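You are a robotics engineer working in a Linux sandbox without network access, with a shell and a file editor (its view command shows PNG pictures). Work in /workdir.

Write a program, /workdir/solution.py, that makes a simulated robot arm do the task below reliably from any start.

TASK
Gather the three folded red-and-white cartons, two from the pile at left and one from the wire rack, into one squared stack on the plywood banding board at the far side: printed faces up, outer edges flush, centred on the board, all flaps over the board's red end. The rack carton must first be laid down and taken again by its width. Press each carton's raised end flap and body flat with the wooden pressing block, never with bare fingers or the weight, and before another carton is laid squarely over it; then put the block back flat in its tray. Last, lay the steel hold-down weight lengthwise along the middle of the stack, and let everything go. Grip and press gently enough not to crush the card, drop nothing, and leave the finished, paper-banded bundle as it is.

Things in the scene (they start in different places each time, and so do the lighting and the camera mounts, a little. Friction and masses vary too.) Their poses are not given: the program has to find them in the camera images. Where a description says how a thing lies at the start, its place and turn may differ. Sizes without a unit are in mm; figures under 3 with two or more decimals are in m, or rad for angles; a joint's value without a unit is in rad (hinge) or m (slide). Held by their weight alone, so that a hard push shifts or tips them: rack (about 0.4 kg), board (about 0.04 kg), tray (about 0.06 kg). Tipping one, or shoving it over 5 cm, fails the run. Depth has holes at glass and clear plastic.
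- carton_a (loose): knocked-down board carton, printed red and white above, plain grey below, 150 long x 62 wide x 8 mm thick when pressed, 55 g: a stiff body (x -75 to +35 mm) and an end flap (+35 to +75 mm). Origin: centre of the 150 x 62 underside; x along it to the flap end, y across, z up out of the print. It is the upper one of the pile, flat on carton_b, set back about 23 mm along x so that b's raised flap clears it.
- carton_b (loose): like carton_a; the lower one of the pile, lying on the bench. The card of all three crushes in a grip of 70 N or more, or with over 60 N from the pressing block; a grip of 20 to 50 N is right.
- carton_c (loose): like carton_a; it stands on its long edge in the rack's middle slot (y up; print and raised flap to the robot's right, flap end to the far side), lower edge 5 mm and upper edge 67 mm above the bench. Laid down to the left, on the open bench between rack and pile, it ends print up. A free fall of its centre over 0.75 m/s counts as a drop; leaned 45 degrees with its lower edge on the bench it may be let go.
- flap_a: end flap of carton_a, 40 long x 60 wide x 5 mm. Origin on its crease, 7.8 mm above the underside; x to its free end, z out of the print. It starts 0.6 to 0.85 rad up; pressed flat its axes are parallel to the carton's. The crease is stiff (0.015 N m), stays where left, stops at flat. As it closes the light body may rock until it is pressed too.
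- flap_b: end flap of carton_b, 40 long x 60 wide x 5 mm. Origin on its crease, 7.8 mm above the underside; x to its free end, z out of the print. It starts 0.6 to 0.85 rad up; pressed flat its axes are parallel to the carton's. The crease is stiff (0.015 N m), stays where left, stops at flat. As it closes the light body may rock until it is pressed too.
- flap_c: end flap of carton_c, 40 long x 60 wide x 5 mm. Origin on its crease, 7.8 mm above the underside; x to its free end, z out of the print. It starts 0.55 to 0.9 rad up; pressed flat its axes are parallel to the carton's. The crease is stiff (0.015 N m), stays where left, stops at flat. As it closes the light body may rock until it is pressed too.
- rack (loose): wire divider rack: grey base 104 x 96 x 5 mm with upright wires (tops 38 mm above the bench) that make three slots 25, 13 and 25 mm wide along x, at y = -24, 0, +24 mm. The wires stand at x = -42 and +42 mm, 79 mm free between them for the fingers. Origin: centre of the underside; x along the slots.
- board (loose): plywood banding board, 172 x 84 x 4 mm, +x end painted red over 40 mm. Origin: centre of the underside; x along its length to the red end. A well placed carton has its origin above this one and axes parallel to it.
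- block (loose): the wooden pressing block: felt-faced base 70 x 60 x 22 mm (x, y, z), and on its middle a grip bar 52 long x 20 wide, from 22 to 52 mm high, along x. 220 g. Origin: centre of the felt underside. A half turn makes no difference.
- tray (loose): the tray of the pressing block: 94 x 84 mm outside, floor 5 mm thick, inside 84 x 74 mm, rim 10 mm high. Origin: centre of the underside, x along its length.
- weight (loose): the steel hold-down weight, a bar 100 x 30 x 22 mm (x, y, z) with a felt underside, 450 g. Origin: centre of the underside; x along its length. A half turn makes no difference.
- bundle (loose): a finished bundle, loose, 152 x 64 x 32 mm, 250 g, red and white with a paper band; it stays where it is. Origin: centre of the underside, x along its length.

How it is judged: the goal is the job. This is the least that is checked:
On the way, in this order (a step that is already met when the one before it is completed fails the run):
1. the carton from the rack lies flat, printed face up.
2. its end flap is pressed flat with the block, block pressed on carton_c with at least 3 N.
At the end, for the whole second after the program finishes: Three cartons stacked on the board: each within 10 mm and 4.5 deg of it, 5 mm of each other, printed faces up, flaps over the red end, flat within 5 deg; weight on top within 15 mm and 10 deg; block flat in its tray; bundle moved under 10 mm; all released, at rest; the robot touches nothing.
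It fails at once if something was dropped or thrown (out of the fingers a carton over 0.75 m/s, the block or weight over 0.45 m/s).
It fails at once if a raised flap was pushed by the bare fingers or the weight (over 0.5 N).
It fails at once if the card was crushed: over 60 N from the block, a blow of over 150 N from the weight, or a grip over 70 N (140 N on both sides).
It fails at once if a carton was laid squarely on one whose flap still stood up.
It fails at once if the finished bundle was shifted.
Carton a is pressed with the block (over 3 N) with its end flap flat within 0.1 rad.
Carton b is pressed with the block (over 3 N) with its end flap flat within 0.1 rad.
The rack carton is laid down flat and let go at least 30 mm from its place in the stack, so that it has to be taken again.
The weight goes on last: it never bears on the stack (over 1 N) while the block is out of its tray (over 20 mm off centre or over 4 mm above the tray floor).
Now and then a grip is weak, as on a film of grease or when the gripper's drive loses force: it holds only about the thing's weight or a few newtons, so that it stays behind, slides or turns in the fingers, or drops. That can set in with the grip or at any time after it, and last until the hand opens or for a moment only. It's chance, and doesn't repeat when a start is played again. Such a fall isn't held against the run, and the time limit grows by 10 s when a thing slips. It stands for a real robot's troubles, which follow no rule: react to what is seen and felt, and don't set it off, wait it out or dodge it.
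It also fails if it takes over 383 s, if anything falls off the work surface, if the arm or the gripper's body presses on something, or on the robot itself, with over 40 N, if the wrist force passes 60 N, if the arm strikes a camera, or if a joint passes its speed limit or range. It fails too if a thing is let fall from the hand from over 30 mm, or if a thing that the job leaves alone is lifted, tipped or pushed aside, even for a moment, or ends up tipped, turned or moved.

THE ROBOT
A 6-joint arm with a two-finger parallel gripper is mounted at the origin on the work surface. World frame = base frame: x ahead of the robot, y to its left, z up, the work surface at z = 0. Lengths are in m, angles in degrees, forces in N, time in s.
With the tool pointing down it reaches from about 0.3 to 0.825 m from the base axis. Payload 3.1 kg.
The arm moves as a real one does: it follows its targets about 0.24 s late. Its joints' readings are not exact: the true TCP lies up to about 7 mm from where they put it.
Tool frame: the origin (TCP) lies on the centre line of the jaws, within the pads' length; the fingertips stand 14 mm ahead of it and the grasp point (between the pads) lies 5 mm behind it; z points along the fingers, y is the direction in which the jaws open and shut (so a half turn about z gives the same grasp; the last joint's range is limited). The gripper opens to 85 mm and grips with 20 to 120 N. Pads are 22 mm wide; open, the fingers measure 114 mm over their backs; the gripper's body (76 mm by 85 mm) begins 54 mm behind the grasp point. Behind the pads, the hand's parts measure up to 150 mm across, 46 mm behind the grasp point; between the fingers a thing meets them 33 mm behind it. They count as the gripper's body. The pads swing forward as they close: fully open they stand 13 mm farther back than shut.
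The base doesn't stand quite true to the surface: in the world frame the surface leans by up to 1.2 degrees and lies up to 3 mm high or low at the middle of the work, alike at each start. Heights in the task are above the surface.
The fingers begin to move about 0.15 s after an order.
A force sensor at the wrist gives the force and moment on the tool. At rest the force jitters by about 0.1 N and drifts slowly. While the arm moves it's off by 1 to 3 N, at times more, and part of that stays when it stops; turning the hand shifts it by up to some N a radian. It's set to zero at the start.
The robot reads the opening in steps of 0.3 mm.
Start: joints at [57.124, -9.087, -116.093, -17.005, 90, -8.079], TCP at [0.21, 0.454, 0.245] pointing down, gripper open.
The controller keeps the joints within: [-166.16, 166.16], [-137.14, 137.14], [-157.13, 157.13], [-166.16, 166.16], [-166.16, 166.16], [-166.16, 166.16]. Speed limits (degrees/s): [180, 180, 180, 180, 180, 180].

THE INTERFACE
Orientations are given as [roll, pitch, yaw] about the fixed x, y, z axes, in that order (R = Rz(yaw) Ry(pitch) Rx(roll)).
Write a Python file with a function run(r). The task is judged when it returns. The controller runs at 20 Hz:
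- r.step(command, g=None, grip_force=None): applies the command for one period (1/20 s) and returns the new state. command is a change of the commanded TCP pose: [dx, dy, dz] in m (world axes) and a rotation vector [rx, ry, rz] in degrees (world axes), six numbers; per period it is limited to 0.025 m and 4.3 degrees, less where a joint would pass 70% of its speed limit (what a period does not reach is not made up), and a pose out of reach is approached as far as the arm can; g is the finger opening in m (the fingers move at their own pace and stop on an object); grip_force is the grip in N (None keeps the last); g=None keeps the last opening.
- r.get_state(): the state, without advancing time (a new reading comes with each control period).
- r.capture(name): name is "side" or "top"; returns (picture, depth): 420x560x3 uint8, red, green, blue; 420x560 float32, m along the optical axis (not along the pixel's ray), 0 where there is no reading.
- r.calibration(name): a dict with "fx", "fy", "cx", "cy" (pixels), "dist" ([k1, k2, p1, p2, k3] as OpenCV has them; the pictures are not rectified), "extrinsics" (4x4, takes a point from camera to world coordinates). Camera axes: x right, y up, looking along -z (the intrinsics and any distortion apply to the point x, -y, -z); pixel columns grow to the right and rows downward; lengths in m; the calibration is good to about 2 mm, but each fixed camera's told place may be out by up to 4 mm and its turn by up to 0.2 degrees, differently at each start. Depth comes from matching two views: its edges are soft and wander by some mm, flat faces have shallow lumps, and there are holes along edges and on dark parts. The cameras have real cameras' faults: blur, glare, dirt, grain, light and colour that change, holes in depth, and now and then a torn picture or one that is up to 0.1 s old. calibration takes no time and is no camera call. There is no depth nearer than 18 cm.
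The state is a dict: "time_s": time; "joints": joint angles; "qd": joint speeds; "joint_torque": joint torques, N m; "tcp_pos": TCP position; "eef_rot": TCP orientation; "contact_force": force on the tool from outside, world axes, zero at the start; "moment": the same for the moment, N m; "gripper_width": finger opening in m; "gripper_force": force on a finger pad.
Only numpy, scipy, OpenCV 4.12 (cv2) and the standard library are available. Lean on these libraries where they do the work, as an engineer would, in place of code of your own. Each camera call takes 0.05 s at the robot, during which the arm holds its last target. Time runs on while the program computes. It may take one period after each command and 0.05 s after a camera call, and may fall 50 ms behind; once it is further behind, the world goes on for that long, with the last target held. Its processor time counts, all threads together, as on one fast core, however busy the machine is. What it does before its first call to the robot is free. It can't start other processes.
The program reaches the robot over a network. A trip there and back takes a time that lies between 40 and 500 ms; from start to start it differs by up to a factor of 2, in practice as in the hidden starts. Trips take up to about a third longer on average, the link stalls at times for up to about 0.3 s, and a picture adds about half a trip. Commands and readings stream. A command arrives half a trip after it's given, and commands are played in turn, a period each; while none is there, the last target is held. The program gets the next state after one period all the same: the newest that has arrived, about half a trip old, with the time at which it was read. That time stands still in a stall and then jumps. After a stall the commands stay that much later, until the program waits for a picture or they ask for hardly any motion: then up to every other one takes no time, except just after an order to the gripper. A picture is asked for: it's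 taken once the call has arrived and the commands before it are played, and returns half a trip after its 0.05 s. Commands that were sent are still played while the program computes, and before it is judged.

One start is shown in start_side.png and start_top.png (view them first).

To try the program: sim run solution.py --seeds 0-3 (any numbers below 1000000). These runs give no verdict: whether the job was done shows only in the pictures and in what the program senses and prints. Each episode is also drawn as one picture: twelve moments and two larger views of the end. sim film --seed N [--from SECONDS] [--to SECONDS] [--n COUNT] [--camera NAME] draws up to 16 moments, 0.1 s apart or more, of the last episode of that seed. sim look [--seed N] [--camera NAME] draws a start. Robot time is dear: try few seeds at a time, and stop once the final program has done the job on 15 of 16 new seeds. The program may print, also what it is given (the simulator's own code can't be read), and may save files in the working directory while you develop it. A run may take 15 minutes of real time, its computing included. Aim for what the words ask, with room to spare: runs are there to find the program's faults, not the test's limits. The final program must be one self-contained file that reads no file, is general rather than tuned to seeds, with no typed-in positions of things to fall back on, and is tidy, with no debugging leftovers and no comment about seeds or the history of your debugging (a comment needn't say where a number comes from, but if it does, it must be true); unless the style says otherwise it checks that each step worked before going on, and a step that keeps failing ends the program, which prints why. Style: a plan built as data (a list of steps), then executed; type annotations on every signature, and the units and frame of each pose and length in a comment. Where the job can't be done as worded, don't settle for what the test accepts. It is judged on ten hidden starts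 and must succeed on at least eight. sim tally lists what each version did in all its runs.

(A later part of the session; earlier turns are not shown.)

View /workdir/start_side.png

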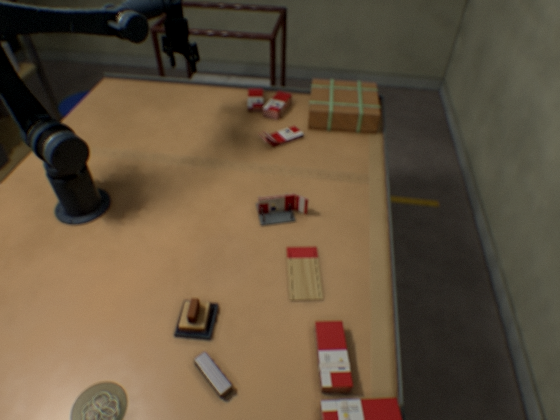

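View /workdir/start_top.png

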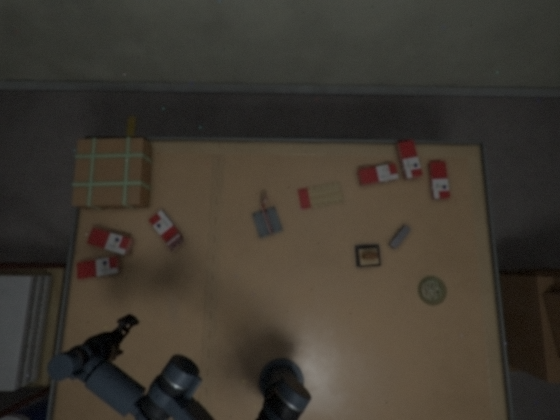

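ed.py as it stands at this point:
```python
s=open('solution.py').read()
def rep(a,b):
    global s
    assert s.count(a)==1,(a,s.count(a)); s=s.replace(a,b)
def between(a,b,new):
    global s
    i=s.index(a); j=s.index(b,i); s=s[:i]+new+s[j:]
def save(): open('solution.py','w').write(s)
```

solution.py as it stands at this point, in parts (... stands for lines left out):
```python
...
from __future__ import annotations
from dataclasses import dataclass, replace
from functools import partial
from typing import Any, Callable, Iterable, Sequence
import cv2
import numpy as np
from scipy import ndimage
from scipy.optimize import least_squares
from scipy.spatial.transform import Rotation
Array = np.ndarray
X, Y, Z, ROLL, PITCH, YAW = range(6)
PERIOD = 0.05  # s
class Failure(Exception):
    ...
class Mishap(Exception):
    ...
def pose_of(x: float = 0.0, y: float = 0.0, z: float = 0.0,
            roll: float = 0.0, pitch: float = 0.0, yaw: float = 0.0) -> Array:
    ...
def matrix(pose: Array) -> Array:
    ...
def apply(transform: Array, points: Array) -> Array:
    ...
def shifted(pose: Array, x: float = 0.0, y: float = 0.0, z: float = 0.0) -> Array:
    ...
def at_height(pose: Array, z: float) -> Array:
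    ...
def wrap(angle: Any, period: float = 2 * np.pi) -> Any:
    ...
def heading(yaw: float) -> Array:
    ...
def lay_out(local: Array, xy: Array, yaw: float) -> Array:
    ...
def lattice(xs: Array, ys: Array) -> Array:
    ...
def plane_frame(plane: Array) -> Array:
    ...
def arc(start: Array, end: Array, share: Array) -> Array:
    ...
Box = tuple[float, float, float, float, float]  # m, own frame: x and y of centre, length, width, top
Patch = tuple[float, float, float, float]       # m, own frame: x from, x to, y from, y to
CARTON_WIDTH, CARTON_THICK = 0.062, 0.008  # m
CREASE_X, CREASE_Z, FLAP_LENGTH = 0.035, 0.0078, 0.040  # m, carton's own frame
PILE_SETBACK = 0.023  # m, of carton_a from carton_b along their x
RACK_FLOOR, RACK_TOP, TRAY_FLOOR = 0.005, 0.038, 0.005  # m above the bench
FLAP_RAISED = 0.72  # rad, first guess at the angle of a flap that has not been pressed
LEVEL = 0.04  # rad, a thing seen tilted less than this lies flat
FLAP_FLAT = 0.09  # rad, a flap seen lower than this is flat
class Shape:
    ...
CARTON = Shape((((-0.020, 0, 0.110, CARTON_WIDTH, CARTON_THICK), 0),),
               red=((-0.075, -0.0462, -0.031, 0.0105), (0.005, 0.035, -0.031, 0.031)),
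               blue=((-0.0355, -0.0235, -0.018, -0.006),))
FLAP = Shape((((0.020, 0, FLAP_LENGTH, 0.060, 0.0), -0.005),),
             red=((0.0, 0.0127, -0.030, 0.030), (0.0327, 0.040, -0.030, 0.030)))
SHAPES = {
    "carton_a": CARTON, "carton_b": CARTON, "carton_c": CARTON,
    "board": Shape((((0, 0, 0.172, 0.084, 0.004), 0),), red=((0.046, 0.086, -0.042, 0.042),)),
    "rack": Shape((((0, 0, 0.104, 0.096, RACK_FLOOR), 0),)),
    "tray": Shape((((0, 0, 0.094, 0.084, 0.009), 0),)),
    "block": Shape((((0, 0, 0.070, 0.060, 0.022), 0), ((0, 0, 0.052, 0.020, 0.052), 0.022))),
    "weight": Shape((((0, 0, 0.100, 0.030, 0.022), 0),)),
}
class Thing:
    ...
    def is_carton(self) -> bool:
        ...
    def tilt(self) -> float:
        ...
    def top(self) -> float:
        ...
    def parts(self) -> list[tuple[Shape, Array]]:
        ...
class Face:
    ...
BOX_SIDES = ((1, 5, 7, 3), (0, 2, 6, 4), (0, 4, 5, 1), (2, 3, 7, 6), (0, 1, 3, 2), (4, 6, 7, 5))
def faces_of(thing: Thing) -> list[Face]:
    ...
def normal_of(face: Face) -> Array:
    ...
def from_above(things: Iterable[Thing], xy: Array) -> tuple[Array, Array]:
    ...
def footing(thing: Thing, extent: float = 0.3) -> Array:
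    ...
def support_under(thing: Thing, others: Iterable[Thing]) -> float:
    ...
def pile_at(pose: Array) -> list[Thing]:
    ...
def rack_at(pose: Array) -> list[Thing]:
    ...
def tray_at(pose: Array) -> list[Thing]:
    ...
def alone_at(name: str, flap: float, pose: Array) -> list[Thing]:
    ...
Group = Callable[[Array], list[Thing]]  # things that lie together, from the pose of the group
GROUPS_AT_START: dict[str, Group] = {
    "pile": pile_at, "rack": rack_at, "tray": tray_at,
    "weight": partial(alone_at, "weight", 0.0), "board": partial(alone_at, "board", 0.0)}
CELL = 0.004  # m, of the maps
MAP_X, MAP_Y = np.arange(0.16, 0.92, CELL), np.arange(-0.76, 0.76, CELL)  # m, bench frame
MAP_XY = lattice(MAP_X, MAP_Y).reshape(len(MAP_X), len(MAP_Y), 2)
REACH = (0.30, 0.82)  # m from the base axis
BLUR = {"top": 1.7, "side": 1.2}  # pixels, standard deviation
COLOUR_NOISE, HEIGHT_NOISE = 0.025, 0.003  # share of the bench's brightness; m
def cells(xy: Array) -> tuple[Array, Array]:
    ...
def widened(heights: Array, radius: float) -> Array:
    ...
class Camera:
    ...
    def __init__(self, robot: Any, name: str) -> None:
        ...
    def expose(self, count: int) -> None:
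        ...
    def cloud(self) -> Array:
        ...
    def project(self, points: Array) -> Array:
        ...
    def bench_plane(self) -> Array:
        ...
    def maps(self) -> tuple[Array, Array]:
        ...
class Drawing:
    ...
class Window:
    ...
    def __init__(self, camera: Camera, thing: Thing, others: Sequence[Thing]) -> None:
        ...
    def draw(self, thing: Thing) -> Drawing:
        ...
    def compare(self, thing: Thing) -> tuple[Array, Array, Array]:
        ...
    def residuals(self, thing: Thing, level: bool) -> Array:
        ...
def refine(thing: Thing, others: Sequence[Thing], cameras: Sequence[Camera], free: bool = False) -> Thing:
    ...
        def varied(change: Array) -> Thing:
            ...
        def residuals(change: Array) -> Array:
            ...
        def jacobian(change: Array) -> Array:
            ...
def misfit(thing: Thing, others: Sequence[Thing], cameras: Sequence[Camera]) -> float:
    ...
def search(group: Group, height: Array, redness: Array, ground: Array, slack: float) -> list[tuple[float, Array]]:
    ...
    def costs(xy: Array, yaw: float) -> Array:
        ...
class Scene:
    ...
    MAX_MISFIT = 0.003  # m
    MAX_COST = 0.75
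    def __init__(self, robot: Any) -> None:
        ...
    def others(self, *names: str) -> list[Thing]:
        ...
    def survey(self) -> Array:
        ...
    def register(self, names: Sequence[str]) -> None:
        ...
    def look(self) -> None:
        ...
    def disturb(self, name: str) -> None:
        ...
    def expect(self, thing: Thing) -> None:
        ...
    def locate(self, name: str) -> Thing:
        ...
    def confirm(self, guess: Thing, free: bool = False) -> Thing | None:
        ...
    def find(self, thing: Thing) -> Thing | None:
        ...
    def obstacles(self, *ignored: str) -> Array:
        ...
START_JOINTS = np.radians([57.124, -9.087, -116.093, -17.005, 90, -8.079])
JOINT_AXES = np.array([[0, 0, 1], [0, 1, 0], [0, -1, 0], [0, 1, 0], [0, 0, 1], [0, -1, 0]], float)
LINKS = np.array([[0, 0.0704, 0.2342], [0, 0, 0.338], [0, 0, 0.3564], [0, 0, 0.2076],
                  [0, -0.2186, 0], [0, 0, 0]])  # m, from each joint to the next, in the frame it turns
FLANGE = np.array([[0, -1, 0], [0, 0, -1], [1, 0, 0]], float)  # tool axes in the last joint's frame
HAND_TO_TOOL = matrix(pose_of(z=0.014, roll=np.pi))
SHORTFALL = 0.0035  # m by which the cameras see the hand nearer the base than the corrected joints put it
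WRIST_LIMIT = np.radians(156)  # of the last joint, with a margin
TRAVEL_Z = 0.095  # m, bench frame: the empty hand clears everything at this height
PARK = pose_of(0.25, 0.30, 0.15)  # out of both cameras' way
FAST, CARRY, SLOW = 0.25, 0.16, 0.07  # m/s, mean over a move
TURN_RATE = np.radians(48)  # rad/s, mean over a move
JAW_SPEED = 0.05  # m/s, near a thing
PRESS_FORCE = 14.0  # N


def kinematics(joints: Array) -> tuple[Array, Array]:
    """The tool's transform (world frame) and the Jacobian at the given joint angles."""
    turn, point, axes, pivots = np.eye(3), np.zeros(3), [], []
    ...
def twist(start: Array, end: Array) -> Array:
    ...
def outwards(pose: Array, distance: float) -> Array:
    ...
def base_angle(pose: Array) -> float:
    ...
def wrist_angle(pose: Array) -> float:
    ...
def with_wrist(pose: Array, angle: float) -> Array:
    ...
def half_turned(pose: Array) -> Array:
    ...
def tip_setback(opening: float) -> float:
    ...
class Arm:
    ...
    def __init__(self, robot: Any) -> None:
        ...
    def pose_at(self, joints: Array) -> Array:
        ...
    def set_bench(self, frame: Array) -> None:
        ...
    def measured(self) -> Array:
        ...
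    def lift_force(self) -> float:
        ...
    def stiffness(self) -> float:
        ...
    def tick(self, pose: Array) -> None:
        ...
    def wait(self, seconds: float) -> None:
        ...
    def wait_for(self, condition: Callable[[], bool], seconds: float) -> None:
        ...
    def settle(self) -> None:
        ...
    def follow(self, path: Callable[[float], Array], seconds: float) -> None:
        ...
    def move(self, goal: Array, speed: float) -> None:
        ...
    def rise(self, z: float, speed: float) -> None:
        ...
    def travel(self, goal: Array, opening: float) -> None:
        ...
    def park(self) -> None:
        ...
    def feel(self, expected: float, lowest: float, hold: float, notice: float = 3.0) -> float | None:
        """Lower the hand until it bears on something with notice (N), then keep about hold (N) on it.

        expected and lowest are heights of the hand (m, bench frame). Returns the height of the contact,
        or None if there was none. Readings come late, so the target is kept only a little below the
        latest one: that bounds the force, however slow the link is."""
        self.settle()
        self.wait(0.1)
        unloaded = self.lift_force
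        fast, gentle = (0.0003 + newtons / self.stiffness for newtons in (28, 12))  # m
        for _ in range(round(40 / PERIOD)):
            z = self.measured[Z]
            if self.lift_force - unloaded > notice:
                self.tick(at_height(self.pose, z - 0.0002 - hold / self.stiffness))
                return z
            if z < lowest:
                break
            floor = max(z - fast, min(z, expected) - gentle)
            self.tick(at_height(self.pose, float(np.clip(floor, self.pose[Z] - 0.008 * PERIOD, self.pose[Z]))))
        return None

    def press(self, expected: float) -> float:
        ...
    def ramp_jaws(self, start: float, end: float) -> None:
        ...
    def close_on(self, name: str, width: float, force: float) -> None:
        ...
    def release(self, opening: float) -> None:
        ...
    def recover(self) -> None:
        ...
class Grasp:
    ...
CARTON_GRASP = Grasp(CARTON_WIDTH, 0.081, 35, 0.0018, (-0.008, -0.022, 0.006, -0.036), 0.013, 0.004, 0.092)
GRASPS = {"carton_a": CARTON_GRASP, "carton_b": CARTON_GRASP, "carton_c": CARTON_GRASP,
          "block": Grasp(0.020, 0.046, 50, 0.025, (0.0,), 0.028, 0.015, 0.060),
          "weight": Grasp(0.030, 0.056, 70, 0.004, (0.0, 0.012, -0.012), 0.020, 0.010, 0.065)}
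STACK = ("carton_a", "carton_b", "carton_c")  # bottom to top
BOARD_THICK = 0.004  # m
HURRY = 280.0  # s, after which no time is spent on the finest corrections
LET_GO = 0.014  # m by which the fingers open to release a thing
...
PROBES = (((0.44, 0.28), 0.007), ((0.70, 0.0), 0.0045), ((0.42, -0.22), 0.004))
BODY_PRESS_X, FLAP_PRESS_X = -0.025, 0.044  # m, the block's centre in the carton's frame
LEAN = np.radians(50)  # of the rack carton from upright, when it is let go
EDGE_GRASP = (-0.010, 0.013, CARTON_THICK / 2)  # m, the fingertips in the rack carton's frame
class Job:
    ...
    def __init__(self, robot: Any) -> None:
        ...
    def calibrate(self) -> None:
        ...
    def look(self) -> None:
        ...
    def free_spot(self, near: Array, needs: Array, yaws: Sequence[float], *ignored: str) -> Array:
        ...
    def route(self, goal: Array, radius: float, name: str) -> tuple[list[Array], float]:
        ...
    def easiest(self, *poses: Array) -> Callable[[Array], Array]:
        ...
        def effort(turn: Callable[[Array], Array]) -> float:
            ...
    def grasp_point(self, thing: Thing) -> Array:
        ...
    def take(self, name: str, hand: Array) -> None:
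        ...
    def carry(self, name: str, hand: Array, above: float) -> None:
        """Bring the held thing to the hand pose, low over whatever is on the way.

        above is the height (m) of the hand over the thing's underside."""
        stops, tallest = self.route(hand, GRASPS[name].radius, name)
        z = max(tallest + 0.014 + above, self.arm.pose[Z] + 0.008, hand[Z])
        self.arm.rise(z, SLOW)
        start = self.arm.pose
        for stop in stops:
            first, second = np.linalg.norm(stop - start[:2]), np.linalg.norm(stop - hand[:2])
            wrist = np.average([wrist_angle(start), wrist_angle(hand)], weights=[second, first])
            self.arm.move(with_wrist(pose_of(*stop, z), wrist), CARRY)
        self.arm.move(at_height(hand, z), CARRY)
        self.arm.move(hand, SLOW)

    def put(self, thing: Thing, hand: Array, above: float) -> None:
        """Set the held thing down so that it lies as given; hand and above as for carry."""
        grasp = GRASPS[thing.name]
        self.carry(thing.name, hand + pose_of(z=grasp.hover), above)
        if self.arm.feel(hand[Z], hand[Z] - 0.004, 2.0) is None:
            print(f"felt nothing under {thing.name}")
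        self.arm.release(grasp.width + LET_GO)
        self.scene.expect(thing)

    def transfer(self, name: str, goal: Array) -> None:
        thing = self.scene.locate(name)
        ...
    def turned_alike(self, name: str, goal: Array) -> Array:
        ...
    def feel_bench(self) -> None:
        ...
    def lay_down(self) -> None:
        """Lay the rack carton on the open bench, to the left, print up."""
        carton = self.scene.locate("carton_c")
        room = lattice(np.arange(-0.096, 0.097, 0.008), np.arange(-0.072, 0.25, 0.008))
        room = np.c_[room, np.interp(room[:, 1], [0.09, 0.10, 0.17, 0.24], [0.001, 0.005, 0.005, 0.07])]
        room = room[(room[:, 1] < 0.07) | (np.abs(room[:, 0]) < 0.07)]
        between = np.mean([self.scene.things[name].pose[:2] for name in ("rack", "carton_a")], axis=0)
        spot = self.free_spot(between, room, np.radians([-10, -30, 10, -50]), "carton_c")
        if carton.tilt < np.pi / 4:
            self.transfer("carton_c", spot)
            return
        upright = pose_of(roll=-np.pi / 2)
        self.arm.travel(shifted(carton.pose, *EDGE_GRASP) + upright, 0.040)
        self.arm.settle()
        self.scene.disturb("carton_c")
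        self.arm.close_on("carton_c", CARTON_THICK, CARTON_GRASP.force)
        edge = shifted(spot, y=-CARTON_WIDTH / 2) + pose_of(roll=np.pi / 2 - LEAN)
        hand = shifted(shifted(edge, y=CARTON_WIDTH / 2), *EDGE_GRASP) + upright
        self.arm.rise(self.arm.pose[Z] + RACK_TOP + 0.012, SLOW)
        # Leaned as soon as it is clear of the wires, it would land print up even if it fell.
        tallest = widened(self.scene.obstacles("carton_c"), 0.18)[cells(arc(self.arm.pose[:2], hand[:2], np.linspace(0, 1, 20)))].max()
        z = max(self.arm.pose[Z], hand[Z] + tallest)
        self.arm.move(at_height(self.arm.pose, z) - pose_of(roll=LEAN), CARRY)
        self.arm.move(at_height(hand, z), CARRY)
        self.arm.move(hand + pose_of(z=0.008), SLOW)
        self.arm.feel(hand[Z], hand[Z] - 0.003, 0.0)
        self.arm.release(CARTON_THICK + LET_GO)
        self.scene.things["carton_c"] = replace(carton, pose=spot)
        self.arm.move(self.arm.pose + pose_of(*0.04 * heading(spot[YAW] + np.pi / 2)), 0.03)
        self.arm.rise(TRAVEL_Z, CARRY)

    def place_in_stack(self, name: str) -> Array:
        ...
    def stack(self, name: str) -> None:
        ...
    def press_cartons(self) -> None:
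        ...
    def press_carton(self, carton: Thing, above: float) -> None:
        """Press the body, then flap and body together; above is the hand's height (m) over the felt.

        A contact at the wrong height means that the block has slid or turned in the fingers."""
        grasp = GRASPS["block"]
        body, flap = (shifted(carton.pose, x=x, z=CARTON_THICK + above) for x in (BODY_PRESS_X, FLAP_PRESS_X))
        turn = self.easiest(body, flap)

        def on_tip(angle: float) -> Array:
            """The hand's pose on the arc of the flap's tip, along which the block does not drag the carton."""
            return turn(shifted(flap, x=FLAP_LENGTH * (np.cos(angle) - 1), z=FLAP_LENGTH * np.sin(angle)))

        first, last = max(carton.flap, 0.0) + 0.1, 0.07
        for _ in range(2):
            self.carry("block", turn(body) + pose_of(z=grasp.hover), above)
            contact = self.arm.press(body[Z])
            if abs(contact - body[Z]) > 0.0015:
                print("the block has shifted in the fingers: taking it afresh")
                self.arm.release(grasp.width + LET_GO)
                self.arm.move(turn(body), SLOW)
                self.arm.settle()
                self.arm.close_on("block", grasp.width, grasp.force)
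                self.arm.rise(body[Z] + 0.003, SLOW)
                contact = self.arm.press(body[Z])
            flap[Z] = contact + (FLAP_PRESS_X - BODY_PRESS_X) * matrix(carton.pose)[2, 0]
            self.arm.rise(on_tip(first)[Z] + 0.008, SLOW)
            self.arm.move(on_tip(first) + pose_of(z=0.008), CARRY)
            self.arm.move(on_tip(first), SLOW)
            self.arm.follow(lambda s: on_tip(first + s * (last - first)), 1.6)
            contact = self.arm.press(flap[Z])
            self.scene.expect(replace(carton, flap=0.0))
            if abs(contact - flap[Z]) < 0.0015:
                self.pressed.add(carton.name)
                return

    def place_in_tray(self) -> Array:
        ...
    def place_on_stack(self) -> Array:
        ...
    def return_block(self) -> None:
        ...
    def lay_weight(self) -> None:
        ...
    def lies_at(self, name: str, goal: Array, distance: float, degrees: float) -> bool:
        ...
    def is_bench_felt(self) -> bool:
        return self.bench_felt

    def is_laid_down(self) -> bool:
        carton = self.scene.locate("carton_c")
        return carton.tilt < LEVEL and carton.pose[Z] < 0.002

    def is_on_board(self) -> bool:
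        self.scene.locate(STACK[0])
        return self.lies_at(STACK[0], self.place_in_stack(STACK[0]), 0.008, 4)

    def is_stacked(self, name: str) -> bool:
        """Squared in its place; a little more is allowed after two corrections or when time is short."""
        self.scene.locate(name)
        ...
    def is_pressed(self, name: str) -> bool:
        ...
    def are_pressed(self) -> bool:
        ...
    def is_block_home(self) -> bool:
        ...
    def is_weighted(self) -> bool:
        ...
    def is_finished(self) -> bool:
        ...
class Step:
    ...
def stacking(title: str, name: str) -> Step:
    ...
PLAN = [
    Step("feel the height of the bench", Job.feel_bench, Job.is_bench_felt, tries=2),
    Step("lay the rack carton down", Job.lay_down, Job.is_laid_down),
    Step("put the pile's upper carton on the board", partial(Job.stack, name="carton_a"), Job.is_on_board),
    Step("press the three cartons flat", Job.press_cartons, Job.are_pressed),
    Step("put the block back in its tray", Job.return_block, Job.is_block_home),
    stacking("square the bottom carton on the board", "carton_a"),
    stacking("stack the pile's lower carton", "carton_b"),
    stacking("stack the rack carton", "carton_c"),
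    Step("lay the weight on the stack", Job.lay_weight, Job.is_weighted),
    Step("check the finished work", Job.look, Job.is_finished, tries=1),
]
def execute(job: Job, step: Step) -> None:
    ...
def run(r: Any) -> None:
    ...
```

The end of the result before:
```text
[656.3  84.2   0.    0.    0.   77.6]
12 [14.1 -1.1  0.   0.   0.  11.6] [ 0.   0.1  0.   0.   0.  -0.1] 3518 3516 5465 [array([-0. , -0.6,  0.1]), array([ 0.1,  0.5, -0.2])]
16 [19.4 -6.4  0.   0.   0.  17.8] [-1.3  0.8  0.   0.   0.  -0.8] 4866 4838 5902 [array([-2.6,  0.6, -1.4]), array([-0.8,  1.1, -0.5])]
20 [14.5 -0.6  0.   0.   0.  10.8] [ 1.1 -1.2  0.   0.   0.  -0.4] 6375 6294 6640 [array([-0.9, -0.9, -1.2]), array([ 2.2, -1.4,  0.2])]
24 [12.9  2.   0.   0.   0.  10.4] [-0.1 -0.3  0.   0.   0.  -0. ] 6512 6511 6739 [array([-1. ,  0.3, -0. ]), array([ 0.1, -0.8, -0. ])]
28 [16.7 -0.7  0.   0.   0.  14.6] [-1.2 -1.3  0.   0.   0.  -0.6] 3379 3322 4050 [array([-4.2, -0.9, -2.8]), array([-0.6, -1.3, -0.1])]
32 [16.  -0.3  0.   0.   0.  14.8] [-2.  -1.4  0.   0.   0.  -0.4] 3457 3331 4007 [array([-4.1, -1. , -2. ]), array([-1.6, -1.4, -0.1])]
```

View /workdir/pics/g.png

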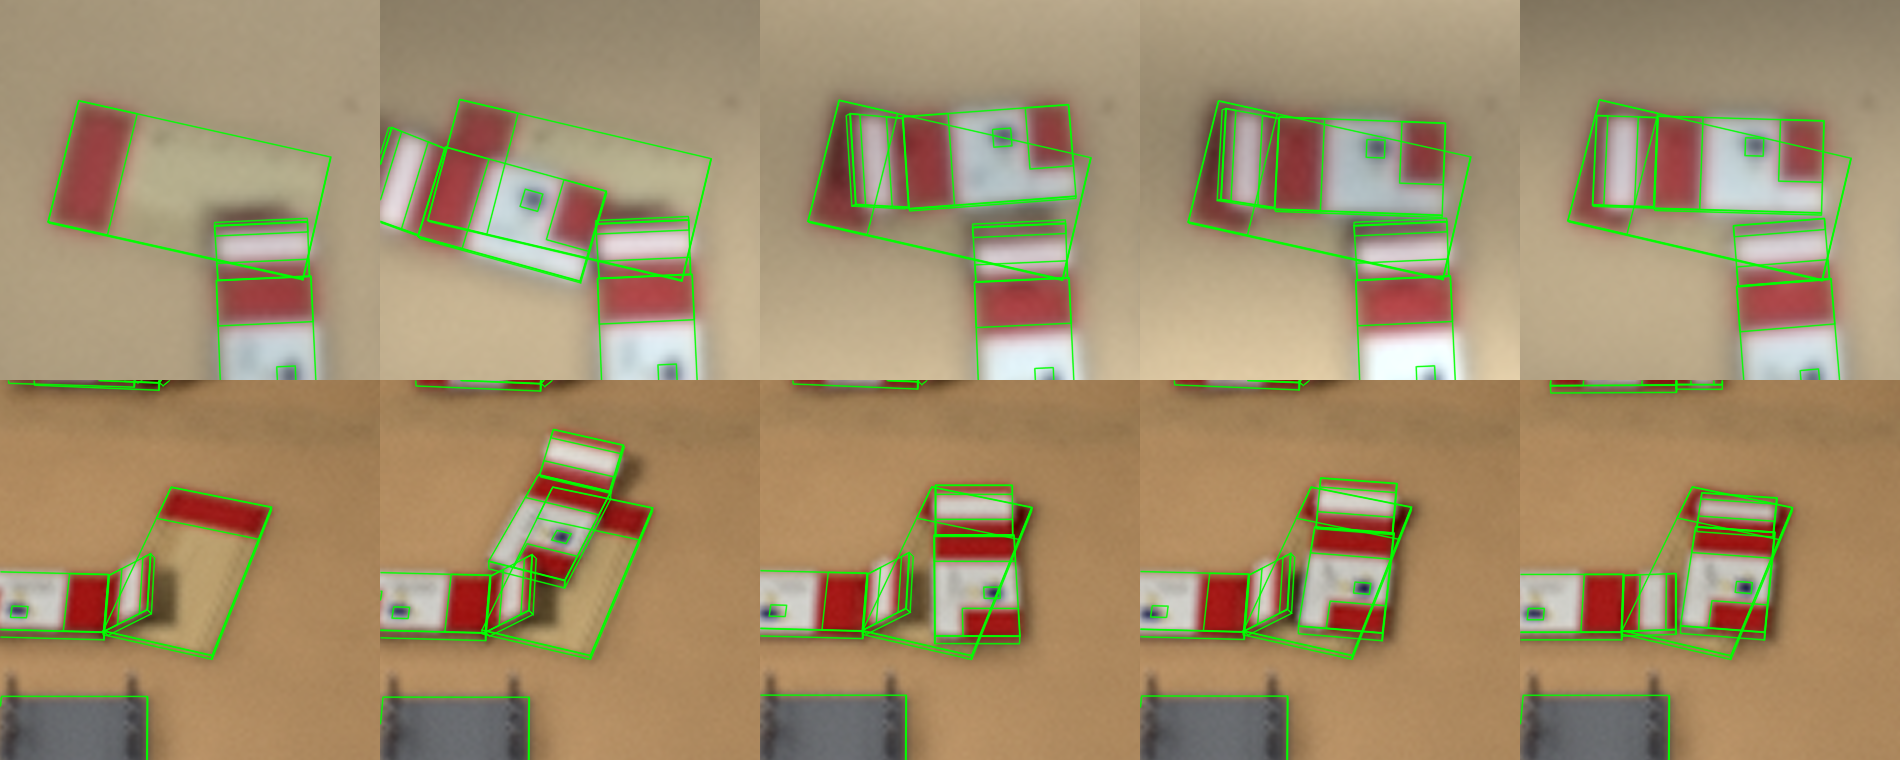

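```bash
cd /workdir; python3 - <<'E'
from ed import *
rep('''            floor = max(z - fast, min(z, expected) - gentle)
''','''            floor = max(z - fast, min(min(z, expected) - gentle, self.pose[Z] - CREEP * PERIOD))
''')
rep("self.pose[Z] - 0.008 * PERIOD","self.pose[Z] - FEEL_SPEED * PERIOD")
rep("JAW_SPEED =","FEEL_SPEED, CREEP = 0.008, 0.0008  # m/s, fastest and slowest descent by feel\nBREAK_AWAY = 0.012  # m, a rise that overcomes the joints' friction and ends a contact\nJAW_SPEED =")
rep('''                self.arm.release(grasp.width + LET_GO)
                self.arm.move(turn(body), SLOW)
''','''                self.arm.release(grasp.width + LET_GO)
                self.arm.rise(self.arm.pose[Z] + BREAK_AWAY, SLOW)
                self.arm.settle()
                self.arm.move(turn(body), SLOW)
''')
rep('''                self.arm.rise(body[Z] + 0.003, SLOW)
''','''                self.arm.rise(body[Z] + BREAK_AWAY, SLOW)
''')
rep("max(carton.flap, 0.0) + 0.1, 0.07","max(carton.flap + 0.1, 1.0), 0.07  # rad")
rep("self.arm.pose[Z] + 0.008, hand[Z])","self.arm.pose[Z] + BREAK_AWAY, hand[Z])")
rep("lattice(np.arange(-0.096, 0.097, 0.008)","lattice(np.arange(-0.096, 0.097, 0.008)")
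between('''        carton = self.scene.locate("carton_c")
        return carton.tilt''','\n    def is_on_board','''        """The rack carton lies flat on the bench, with room around it for the fingers."""
        carton = self.scene.locate("carton_c")
        room = lattice(np.arange(-0.092, 0.093, CELL), np.arange(-0.056, 0.057, CELL))  # m, own frame
        around = self.scene.obstacles("carton_c")[cells(lay_out(room, carton.pose[None, :2], carton.pose[YAW]))]
        return carton.tilt < LEVEL and carton.pose[Z] < 0.002 and not around.any()
''')
save()
E
python3 mk.py; python3 mk.py inj1.py "[('carton_c',1,52),('carton_b',1,70)]"; python3 mk.py inj2.py "[('block',1,330),('weight',1,75)]"
(sim run inj1.py --seeds 20 > i1.txt 2>&1 &  sim run inj2.py --seeds 21 > i2.txt 2>&1 & sim run dbg.py --seeds 22,23 > o2.txt 2>&1; wait); cat i1.txt i2.txt o2.txt | grep -v -E "done:|bias" | cut -c1-140
```

```text
seed 20: ran (259.03 s, 7.27 s of it while the program computed)
  peaks (forces smoothed over 0.04 s; joint_speed as a share of its limit): {'wrist_N': 27.81, 'joint_speed': 0.46}
  printed:
      19 feel 6.4s dz=-6.7 None
      28 feel 5.1s dz=-5.2 None
      36 feel 4.8s dz=-4.0 None
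      INJECT carton_c [557.5  -5.7  99.  -50.    0.    4.1]
       45 s  mishap: carton_c slipped out of the fingers
      48 carton_c [561.5  33.9   0.    0.    0.    2.8] d=[-46.5 133.   -2.3] flap 0.63 mis 3.1
      66 feel 7.2s dz=0.2 carton_c
      69 carton_c [491.  108.7   0.    0.    0.    2.1] d=[ 1.  -1.3 -0.6] flap 0.63 mis 0.9
      69 carton_a [555.7 333.9   8.    0.    0.    1.6] d=[0. 0. 0.] flap 0.64 mis 1.4
      69 board [656.2  84.3   0.    0.    0.   77.7] d=[-0.   0.1  0.1] flap 0.00 mis 0.4
      86 feel 5.0s dz=0.6 carton_a
      90 carton_a [657.1  83.    4.    0.    0.   77.1] d=[ 0.9 -1.3 -0.6] flap 0.66 mis 0.9
      90 board [656.5  83.4   0.    0.    0.   77.7] d=[ 0.2 -0.8 -0. ] flap 0.00 mis 0.8
      90 block [ 555.8 -370.6    5.     0.     0.   -98.4] d=[ 0.1 -0.2  0.1] flap 0.00 mis 1.3
      90 carton_b [575.7 337.5   0.    0.    0.    4.3] d=[-1.4 -4.8  3.7] flap 0.76 mis 0.9
      90 carton_c [491.  108.7   0.    0.    0.    2.1] d=[0. 0. 0.] flap 0.63 mis 1.4
      90 tray [ 557.1 -373.     0.     0.     0.   -99.4] d=[ 0. -0. -0.] flap 0.00 mis 1.3
      117 feel 9.5s dz=0.4 block
      124 feel 3.5s dz=-0.2 block
      137 feel 9.9s dz=0.7 block
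      144 feel 3.5s dz=-0.7 block
      162 feel 14.3s dz=0.9 block
      169 feel 3.7s dz=-0.6 block
      183 feel 8.7s dz=0.7 block
      189 block [ 556.9 -376.8    5.     0.     0.  -100.1] d=[-0.3 -3.8 -0.7] flap 0.00 mis 0.8
      189 carton_a [654.2  83.    4.    0.    0.   77.3] d=[-3.   0.   0.2] flap 0.02 mis 0.6
      189 carton_b [571.9 335.    0.    0.    0.    4.8] d=[-3.7 -2.5  0.5] flap -0.01 mis 0.8
      189 carton_c [489.2 108.3   0.    0.    0.    1.9] d=[-1.9 -0.4 -0.2] flap 0.03 mis 0.7
      189 tray [ 556.9 -373.1    0.     0.     0.   -99.3] d=[-0.2 -0.   0.1] flap 0.00 mis 1.7
      189 board [653.9  83.5   0.    0.    0.   78.2] d=[-2.5  0.1  0.5] flap 0.00 mis 0.8
      INJECT carton_b [652.4  75.2  21.6   0.    0.   77.3]
      203 s  mishap: carton_b slipped out of the fingers
      207 carton_b [653.8  82.9  12.    0.    0.   76.5] d=[  81.9 -252.1   71.7] flap 0.02 mis 0.7
      207 carton_c [489.2 108.3   0.    0.    0.    1.9] d=[-0.  0.  0.] flap 0.03 mis 0.9
      223 feel 5.1s dz=0.5 carton_c
      228 carton_c [654.5  82.5  20.    0.    0.   76.5] d=[ 0.5 -0.4 -0.4] flap 0.01 mis 0.6
      228 weight [ 442.3 -308.2    0.     0.     0.    47.1] d=[ 0.   0.  -0.1] flap 0.00 mis 1.5
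      250 feel 6.8s dz=0.5 weight
      254 weight [656.   82.4  28.    0.    0.   76.7] d=[ 1.5 -0.2  0.2] flap 0.00 mis 1.3
      254 carton_c [654.9  82.7  20.    0.    0.   76.7] d=[0.5 0.2 0.3] flap -0.04 mis 0.8
      254 tray [ 557.  -373.1    0.     0.     0.   -99.3] d=[ 0.1 -0.  -0. ] flap 0.00 mis 2.0
      254 block [ 557.1 -376.7    5.     0.     0.   -99.9] d=[0.2 0.1 0.1] flap 0.00 mis 0.7
    peakF [22, 26, 21, 9, 11, 10, 9, 10, 10, 10, 11, 8, 11, 8] grip 38
    d/run_44328.pkl
seed 20 drawn, picture: /workdir/pics/film_20_20.png
1 run
seed 21: ran (278.66 s, 5.67 s of it while the program computed)
  peaks (forces smoothed over 0.04 s; joint_speed as a share of its limit): {'wrist_N': 28.94, 'joint_speed': 0.47}
  printed:
      16 feel 4.4s dz=-4.5 None
      23 feel 3.8s dz=-4.2 None
      31 feel 3.9s dz=-3.1 None
      46 feel 3.7s dz=-0.4 carton_c
      51 carton_c [662.8 255.    0.    0.    0.   10.3] d=[ 2.8 -5.  -1.2] flap 0.65 mis 0.8
      51 carton_a [458.8 223.7   8.    0.    0.   33.8] d=[ 0.1 -0.1 -0.1] flap 0.68 mis 1.0
      51 board [706.2  88.7   0.    0.    0.   73.2] d=[ 0.1  0.1 -0. ] flap 0.00 mis 0.6
      68 feel 5.1s dz=0.5 carton_a
      72 carton_a [707.   87.4   4.    0.    0.   72.9] d=[ 0.8 -1.3 -0.3] flap 0.66 mis 0.9
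      72 board [706.6  87.6   0.    0.    0.   73.4] d=[ 0.5 -1.   0.2] flap 0.00 mis 1.4
      72 block [ 467.1 -346.5    5.     0.     0.   -86.5] d=[-0.1 -0.2 -0.2] flap 0.00 mis 0.5
      72 carton_b [478.1 239.6   0.    0.    0.   34.3] d=[-0.5 -3.6  2.9] flap 0.78 mis 1.0
      72 carton_c [662.9 255.    0.    0.    0.   10.3] d=[ 0.1 -0.  -0.1] flap 0.66 mis 0.8
      72 tray [ 467.2 -347.3    0.     0.     0.   -85.1] d=[0.1 0.  0. ] flap 0.00 mis 0.9
      96 feel 8.6s dz=0.4 block
      INJECT block [719.9 129.4  40.5   0.    0.  252.9]
      102 feel 2.2s dz=3.3 block
      111 feel 7.6s dz=4.6 block
    the block has shifted in the fingers: taking it afresh
      122 feel 5.6s dz=0.4 block
      129 feel 3.1s dz=-0.1 block
      146 feel 13.0s dz=0.7 block
      153 feel 3.6s dz=-0.3 block
      164 feel 8.8s dz=0.5 block
      171 feel 3.6s dz=-0.3 block
      188 feel 10.3s dz=0.6 block
      193 block [ 465.5 -348.5    5.     0.     0.   -85.1] d=[-1.7 -1.2  0. ] flap 0.00 mis 1.2
      193 carton_a [702.   86.6   4.    0.    0.   73. ] d=[-4.9 -0.8  0.1] flap 0.01 mis 0.6
      193 carton_b [478.4 239.7   0.    0.    0.   33.8] d=[ 0.3  0.1 -0.6] flap 0.05 mis 0.8
      193 carton_c [661.3 254.4   0.    0.    0.   10.1] d=[-1.6 -0.6 -0.1] flap 0.03 mis 0.8
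      193 tray [ 467.2 -347.2    0.     0.     0.   -85.5] d=[-0.1  0.1 -0.4] flap 0.00 mis 1.9
      193 board [701.9  87.1   0.    0.    0.   73.9] d=[-4.7 -0.6  0.5] flap 0.00 mis 0.5
      209 feel 4.5s dz=0.6 carton_b
      213 carton_b [702.3  86.7  12.    0.    0.   72.4] d=[ 0.3  0.1 -0.6] flap 0.02 mis 0.7
      213 carton_c [661.3 254.4   0.    0.    0.   10.1] d=[ 0.   0.  -0.1] flap 0.02 mis 0.6
      229 feel 5.0s dz=0.8 carton_c
      233 carton_c [702.8  86.7  20.    0.    0.   72.7] d=[0.6 0.1 0. ] flap 0.02 mis 0.7
      233 weight [ 419.1 -172.8    0.     0.     0.    90.2] d=[-0.  0.  0.] flap 0.00 mis 1.9
      INJECT weight [514.6  92.6  51.8   0.    0.   88. ]
      248 s  mishap: weight slipped out of the fingers
      252 weight [521.   94.4   0.    0.    0.   87.5] d=[101.9 267.2  -2.7] flap 0.00 mis 1.7
      269 feel 6.3s dz=0.4 weight
      273 weight [703.6  86.9  28.    0.    0.   73.1] d=[0.8 0.1 0.4] flap 0.00 mis 1.4
      273 carton_c [702.7  86.6  20.    0.    0.   72.8] d=[-0.1 -0.2  0.1] flap -0.01 mis 0.7
      273 tray [ 467.1 -347.     0.     0.     0.   -85.6] d=[-0.1  0.2 -0.1] flap 0.00 mis 1.6
      273 block [ 465.3 -348.8    5.     0.     0.   -85.1] d=[-0.2 -0.3 -0. ] flap 0.00 mis 1.0
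    peakF [24, 24, 29, 8, 10, 10, 13, 12, 9, 11, 12, 10, 10, 9, 8, 10, 11, 9] grip 39
    d/run_44264.pkl
seed 21 drawn, picture: /workdir/pics/film_21_21.png
1 run
seed 22: ran (292.8 s, 6.02 s of it while the program computed)
  peaks (forces smoothed over 0.04 s; joint_speed as a share of its limit): {'wrist_N': 29.22, 'joint_speed': 0.51}
  printed:
      20 feel 7.5s dz=-8.3 None
      27 feel 3.8s dz=-4.3 None
      36 feel 4.5s dz=-3.7 None
      51 feel 6.0s dz=-0.1 carton_c
      56 carton_c [450.5  71.6   0.    0.    0.   -0.5] d=[ 0.5 -8.4 -0.6] flap 0.78 mis 1.2
      56 carton_a [557.3 254.6   8.    0.    0.  -71.1] d=[-0.  0. -0.] flap 0.62 mis 1.5
      56 board [ 680.7 -127.7    0.     0.     0.    90.5] d=[-0.1  0.  -0.1] flap 0.00 mis 0.6
      75 feel 5.0s dz=1.2 carton_a
      80 carton_a [ 679.3 -134.7    4.     0.     0.    90.5] d=[-1.4 -7.  -0. ] flap 0.62 mis 1.0
      80 board [ 680.7 -129.     0.     0.     0.    90.1] d=[-0.  -1.3 -0.4] flap 0.00 mis 1.1
      80 block [ 376.8 -301.7    5.     0.     0.   -88.2] d=[-0.1  0.1  0.2] flap 0.00 mis 1.9
      80 carton_b [565.  232.4   0.    0.    0.  -73.4] d=[ 1.4  4.1 -4.2] flap 0.63 mis 1.8
      80 carton_c [450.5  71.5   0.    0.    0.   -0.6] d=[-0.  -0.1 -0.1] flap 0.77 mis 0.8
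      80 tray [ 379.9 -304.4    0.     0.     0.   -89.4] d=[0.6 0.  0. ] flap 0.00 mis 3.0
      103 feel 8.8s dz=0.1 block
      109 feel 2.8s dz=-0.1 block
      124 feel 10.5s dz=0.2 block
      130 feel 2.9s dz=-0.0 block
      150 feel 17.2s dz=0.4 block
      158 feel 3.7s dz=-0.2 block
      176 feel 14.0s dz=0.2 block
      181 block [ 380.6 -305.3    5.     0.     0.   -89.9] d=[ 0.7 -0.9 -0.4] flap 0.00 mis 2.1
      181 carton_a [ 679.6 -135.1    4.     0.     0.    90.7] d=[ 0.2 -0.4  0.2] flap 0.03 mis 0.9
      181 carton_b [565.4 232.7   0.    0.    0.  -73.1] d=[0.4 0.3 0.3] flap 0.05 mis 1.0
      181 carton_c [450.4  71.6   0.    0.    0.   -0.5] d=[-0.1  0.1  0.1] flap 0.02 mis 0.9
      181 tray [ 379.5 -304.5    0.     0.     0.   -89. ] d=[-0.4 -0.1  0.4] flap 0.00 mis 1.3
      181 board [ 680.8 -129.     0.     0.     0.    90.1] d=[0.1 0.  0.1] flap 0.00 mis 1.0
      199 feel 5.9s dz=0.7 carton_a
      204 carton_a [ 680.5 -128.9    4.     0.     0.    89.7] d=[-0.3  0.1 -0.4] flap 0.02 mis 0.7
      204 board [ 679.6 -129.3    0.     0.     0.    89.8] d=[-1.2 -0.3 -0.4] flap 0.00 mis 0.5
      204 carton_b [565.4 232.7   0.    0.    0.  -73.1] d=[-0.1 -0.  -0. ] flap 0.05 mis 1.3
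      221 feel 5.0s dz=1.0 carton_b
      226 carton_b [ 680.7 -129.5   12.     0.     0.    89.7] d=[ 0.2 -0.6 -0. ] flap 0.01 mis 0.9
      226 carton_c [450.4  71.6   0.    0.    0.   -0.5] d=[-0.  0.  0.] flap 0.01 mis 0.7
      237 s  mishap: carton_c slipped out of the fingers
      240 carton_c [450.3  72.4   0.    0.    0.   -1.3] d=[-0.1  0.8 -0.8] flap 0.02 mis 0.8
      240 carton_b [ 680.7 -129.5   12.     0.     0.    89.8] d=[-0. -0.  0.] flap 0.01 mis 0.7
      257 feel 5.0s dz=0.5 carton_c
      262 carton_c [ 680.9 -130.5   20.     0.     0.    89.9] d=[ 0.2 -1.3  0.1] flap 0.01 mis 0.8
      262 weight [ 586.  -341.8    0.     0.     0.   -81.6] d=[-0.  -0.  -0.1] flap 0.00 mis 1.7
      283 feel 6.9s dz=0.7 weight
      287 weight [ 681.7 -132.4   28.     0.     0.   -90.4] d=[ 0.8 -1.9 -0.3] flap 0.00 mis 1.4
      287 carton_c [ 681.4 -131.2   20.     0.     0.    90.1] d=[ 0.5 -0.7  0.2] flap -0.01 mis 0.8
      287 tray [ 379.4 -304.5    0.     0.     0.   -88.9] d=[-0.  -0.   0.1] flap 0.00 mis 1.6
      287 block [ 380.5 -305.2    5.     0.     0.   -89.5] d=[-0.   0.   0.3] flap 0.00 mis 1.8
    peakF [29, 23, 26, 8, 11, 9, 9, 10, 9, 12, 12, 9, 11, 10, 10, 9] grip 39
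    d/run_41644.pkl
seed 23: ran (278.12 s, 5.37 s of it while the program computed)
  peaks (forces smoothed over 0.04 s; joint_speed as a share of its limit): {'wrist_N': 29.91, 'joint_speed': 0.38}
  printed:
      18 feel 6.0s dz=-6.3 None
      26 feel 3.8s dz=-4.5 None
      34 feel 4.4s dz=-4.1 None
      50 feel 5.6s dz=0.3 carton_c
      54 carton_c [457.6 121.3   0.    0.    0.    5.9] d=[-2.4 -8.7  0.2] flap 0.71 mis 1.5
      54 carton_a [ 611.8  279.9    8.     0.     0.  -179.2] d=[ 0. -0.  0.] flap 0.72 mis 1.9
      54 board [700.4   6.8   0.    0.    0.  102.4] d=[ 0. -0. -0.] flap 0.00 mis 0.8
      71 feel 4.8s dz=1.2 carton_a
      76 carton_a [699.6   1.2   4.    0.    0.  101.7] d=[-0.8 -5.6 -0.6] flap 0.72 mis 1.0
      76 board [702.1   6.2   0.    0.    0.  103. ] d=[ 1.7 -0.6  0.6] flap 0.00 mis 1.9
      76 block [ 368.8 -238.3    5.     0.     0.    76.8] d=[-0.1 -0.1 -0.3] flap 0.00 mis 1.4
      76 carton_b [ 587.4  278.6    0.     0.     0.  -180.9] d=[-2.9 -2.4  1.3] flap 0.77 mis 1.8
      76 carton_c [457.6 121.3   0.    0.    0.    6. ] d=[-0.  0.  0.] flap 0.72 mis 1.5
      76 tray [ 368.5 -241.7    0.     0.     0.    78.9] d=[ 0.  -0.2 -0. ] flap 0.00 mis 1.2
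      97 feel 7.4s dz=4.8 block
    the block has shifted in the fingers: taking it afresh
      109 feel 5.7s dz=0.3 block
      115 feel 2.7s dz=-0.1 block
      128 feel 9.9s dz=0.3 block
      134 feel 3.0s dz=-0.1 block
      153 feel 15.4s dz=0.6 block
      160 feel 3.6s dz=-0.2 block
      180 feel 16.3s dz=0.5 block
      184 block [ 368.7 -242.7    5.     0.     0.    78.2] d=[ 0.1 -1.  -0.7] flap 0.00 mis 1.8
      184 carton_a [696.    1.1   4.    0.    0.  101.2] d=[-3.6 -0.1 -0.5] flap 0.02 mis 0.7
      184 carton_b [ 586.2  277.5    0.     0.     0.  -180.7] d=[-1.2 -1.1  0.2] flap 0.02 mis 1.3
      184 carton_c [457.6 121.2   0.    0.    0.    5.7] d=[-0.  -0.2 -0.2] flap 0.02 mis 1.1
      184 tray [ 368.6 -241.6    0.     0.     0.    78.8] d=[ 0.   0.1 -0.1] flap 0.00 mis 1.7
      184 board [698.    6.3   0.    0.    0.  102.1] d=[-4.1  0.1 -0.9] flap 0.00 mis 0.8
      200 feel 4.1s dz=4.0 carton_a
      205 carton_a [698.5   6.3   4.    0.    0.  101.7] d=[ 0.5 -0.  -0.4] flap 0.02 mis 0.6
      205 board [696.9   5.6   0.    0.    0.  101.5] d=[-1.1 -0.7 -0.6] flap 0.00 mis 0.8
      205 carton_b [ 586.2  277.5    0.     0.     0.  -180.7] d=[-0.  0.  0.] flap 0.02 mis 1.5
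      221 feel 4.7s dz=0.9 carton_b
      226 carton_b [698.4   5.8  12.    0.    0.  101.3] d=[-0.  -0.5 -0.5] flap 0.02 mis 0.7
      226 carton_c [457.6 121.2   0.    0.    0.    5.7] d=[0. 0. 0.] flap 0.02 mis 1.1
      243 feel 5.2s dz=0.5 carton_c
      248 carton_c [698.8   4.7  20.    0.    0.  101.6] d=[ 0.3 -1.4  0.1] flap 0.02 mis 0.8
      248 weight [ 543.5 -310.9    0.     0.     0.   -57.5] d=[ 0.   0.1 -0. ] flap 0.00 mis 1.7
      268 feel 6.3s dz=0.6 weight
      273 weight [699.1   2.3  28.    0.    0.  -78.2] d=[ 0.3 -2.4  0.2] flap 0.00 mis 2.0
      273 carton_c [698.9   4.3  20.    0.    0.  101.8] d=[ 0.2 -0.4  0.2] flap 0.01 mis 1.1
      273 tray [ 368.7 -241.7    0.     0.     0.    78.8] d=[ 0.1 -0.1 -0. ] flap 0.00 mis 1.6
      273 block [ 368.5 -242.6    5.     0.     0.    78.6] d=[-0.2  0.1  0.3] flap 0.00 mis 1.5
    peakF [22, 22, 30, 11, 13, 16, 12, 12, 11, 12, 12, 12, 12, 15, 13, 11, 12] grip 42
    d/run_43410.pkl
seed 22 drawn, picture: /workdir/pics/film_23_22.png
seed 23 drawn, picture: /workdir/pics/film_23_23.png
2 run
```

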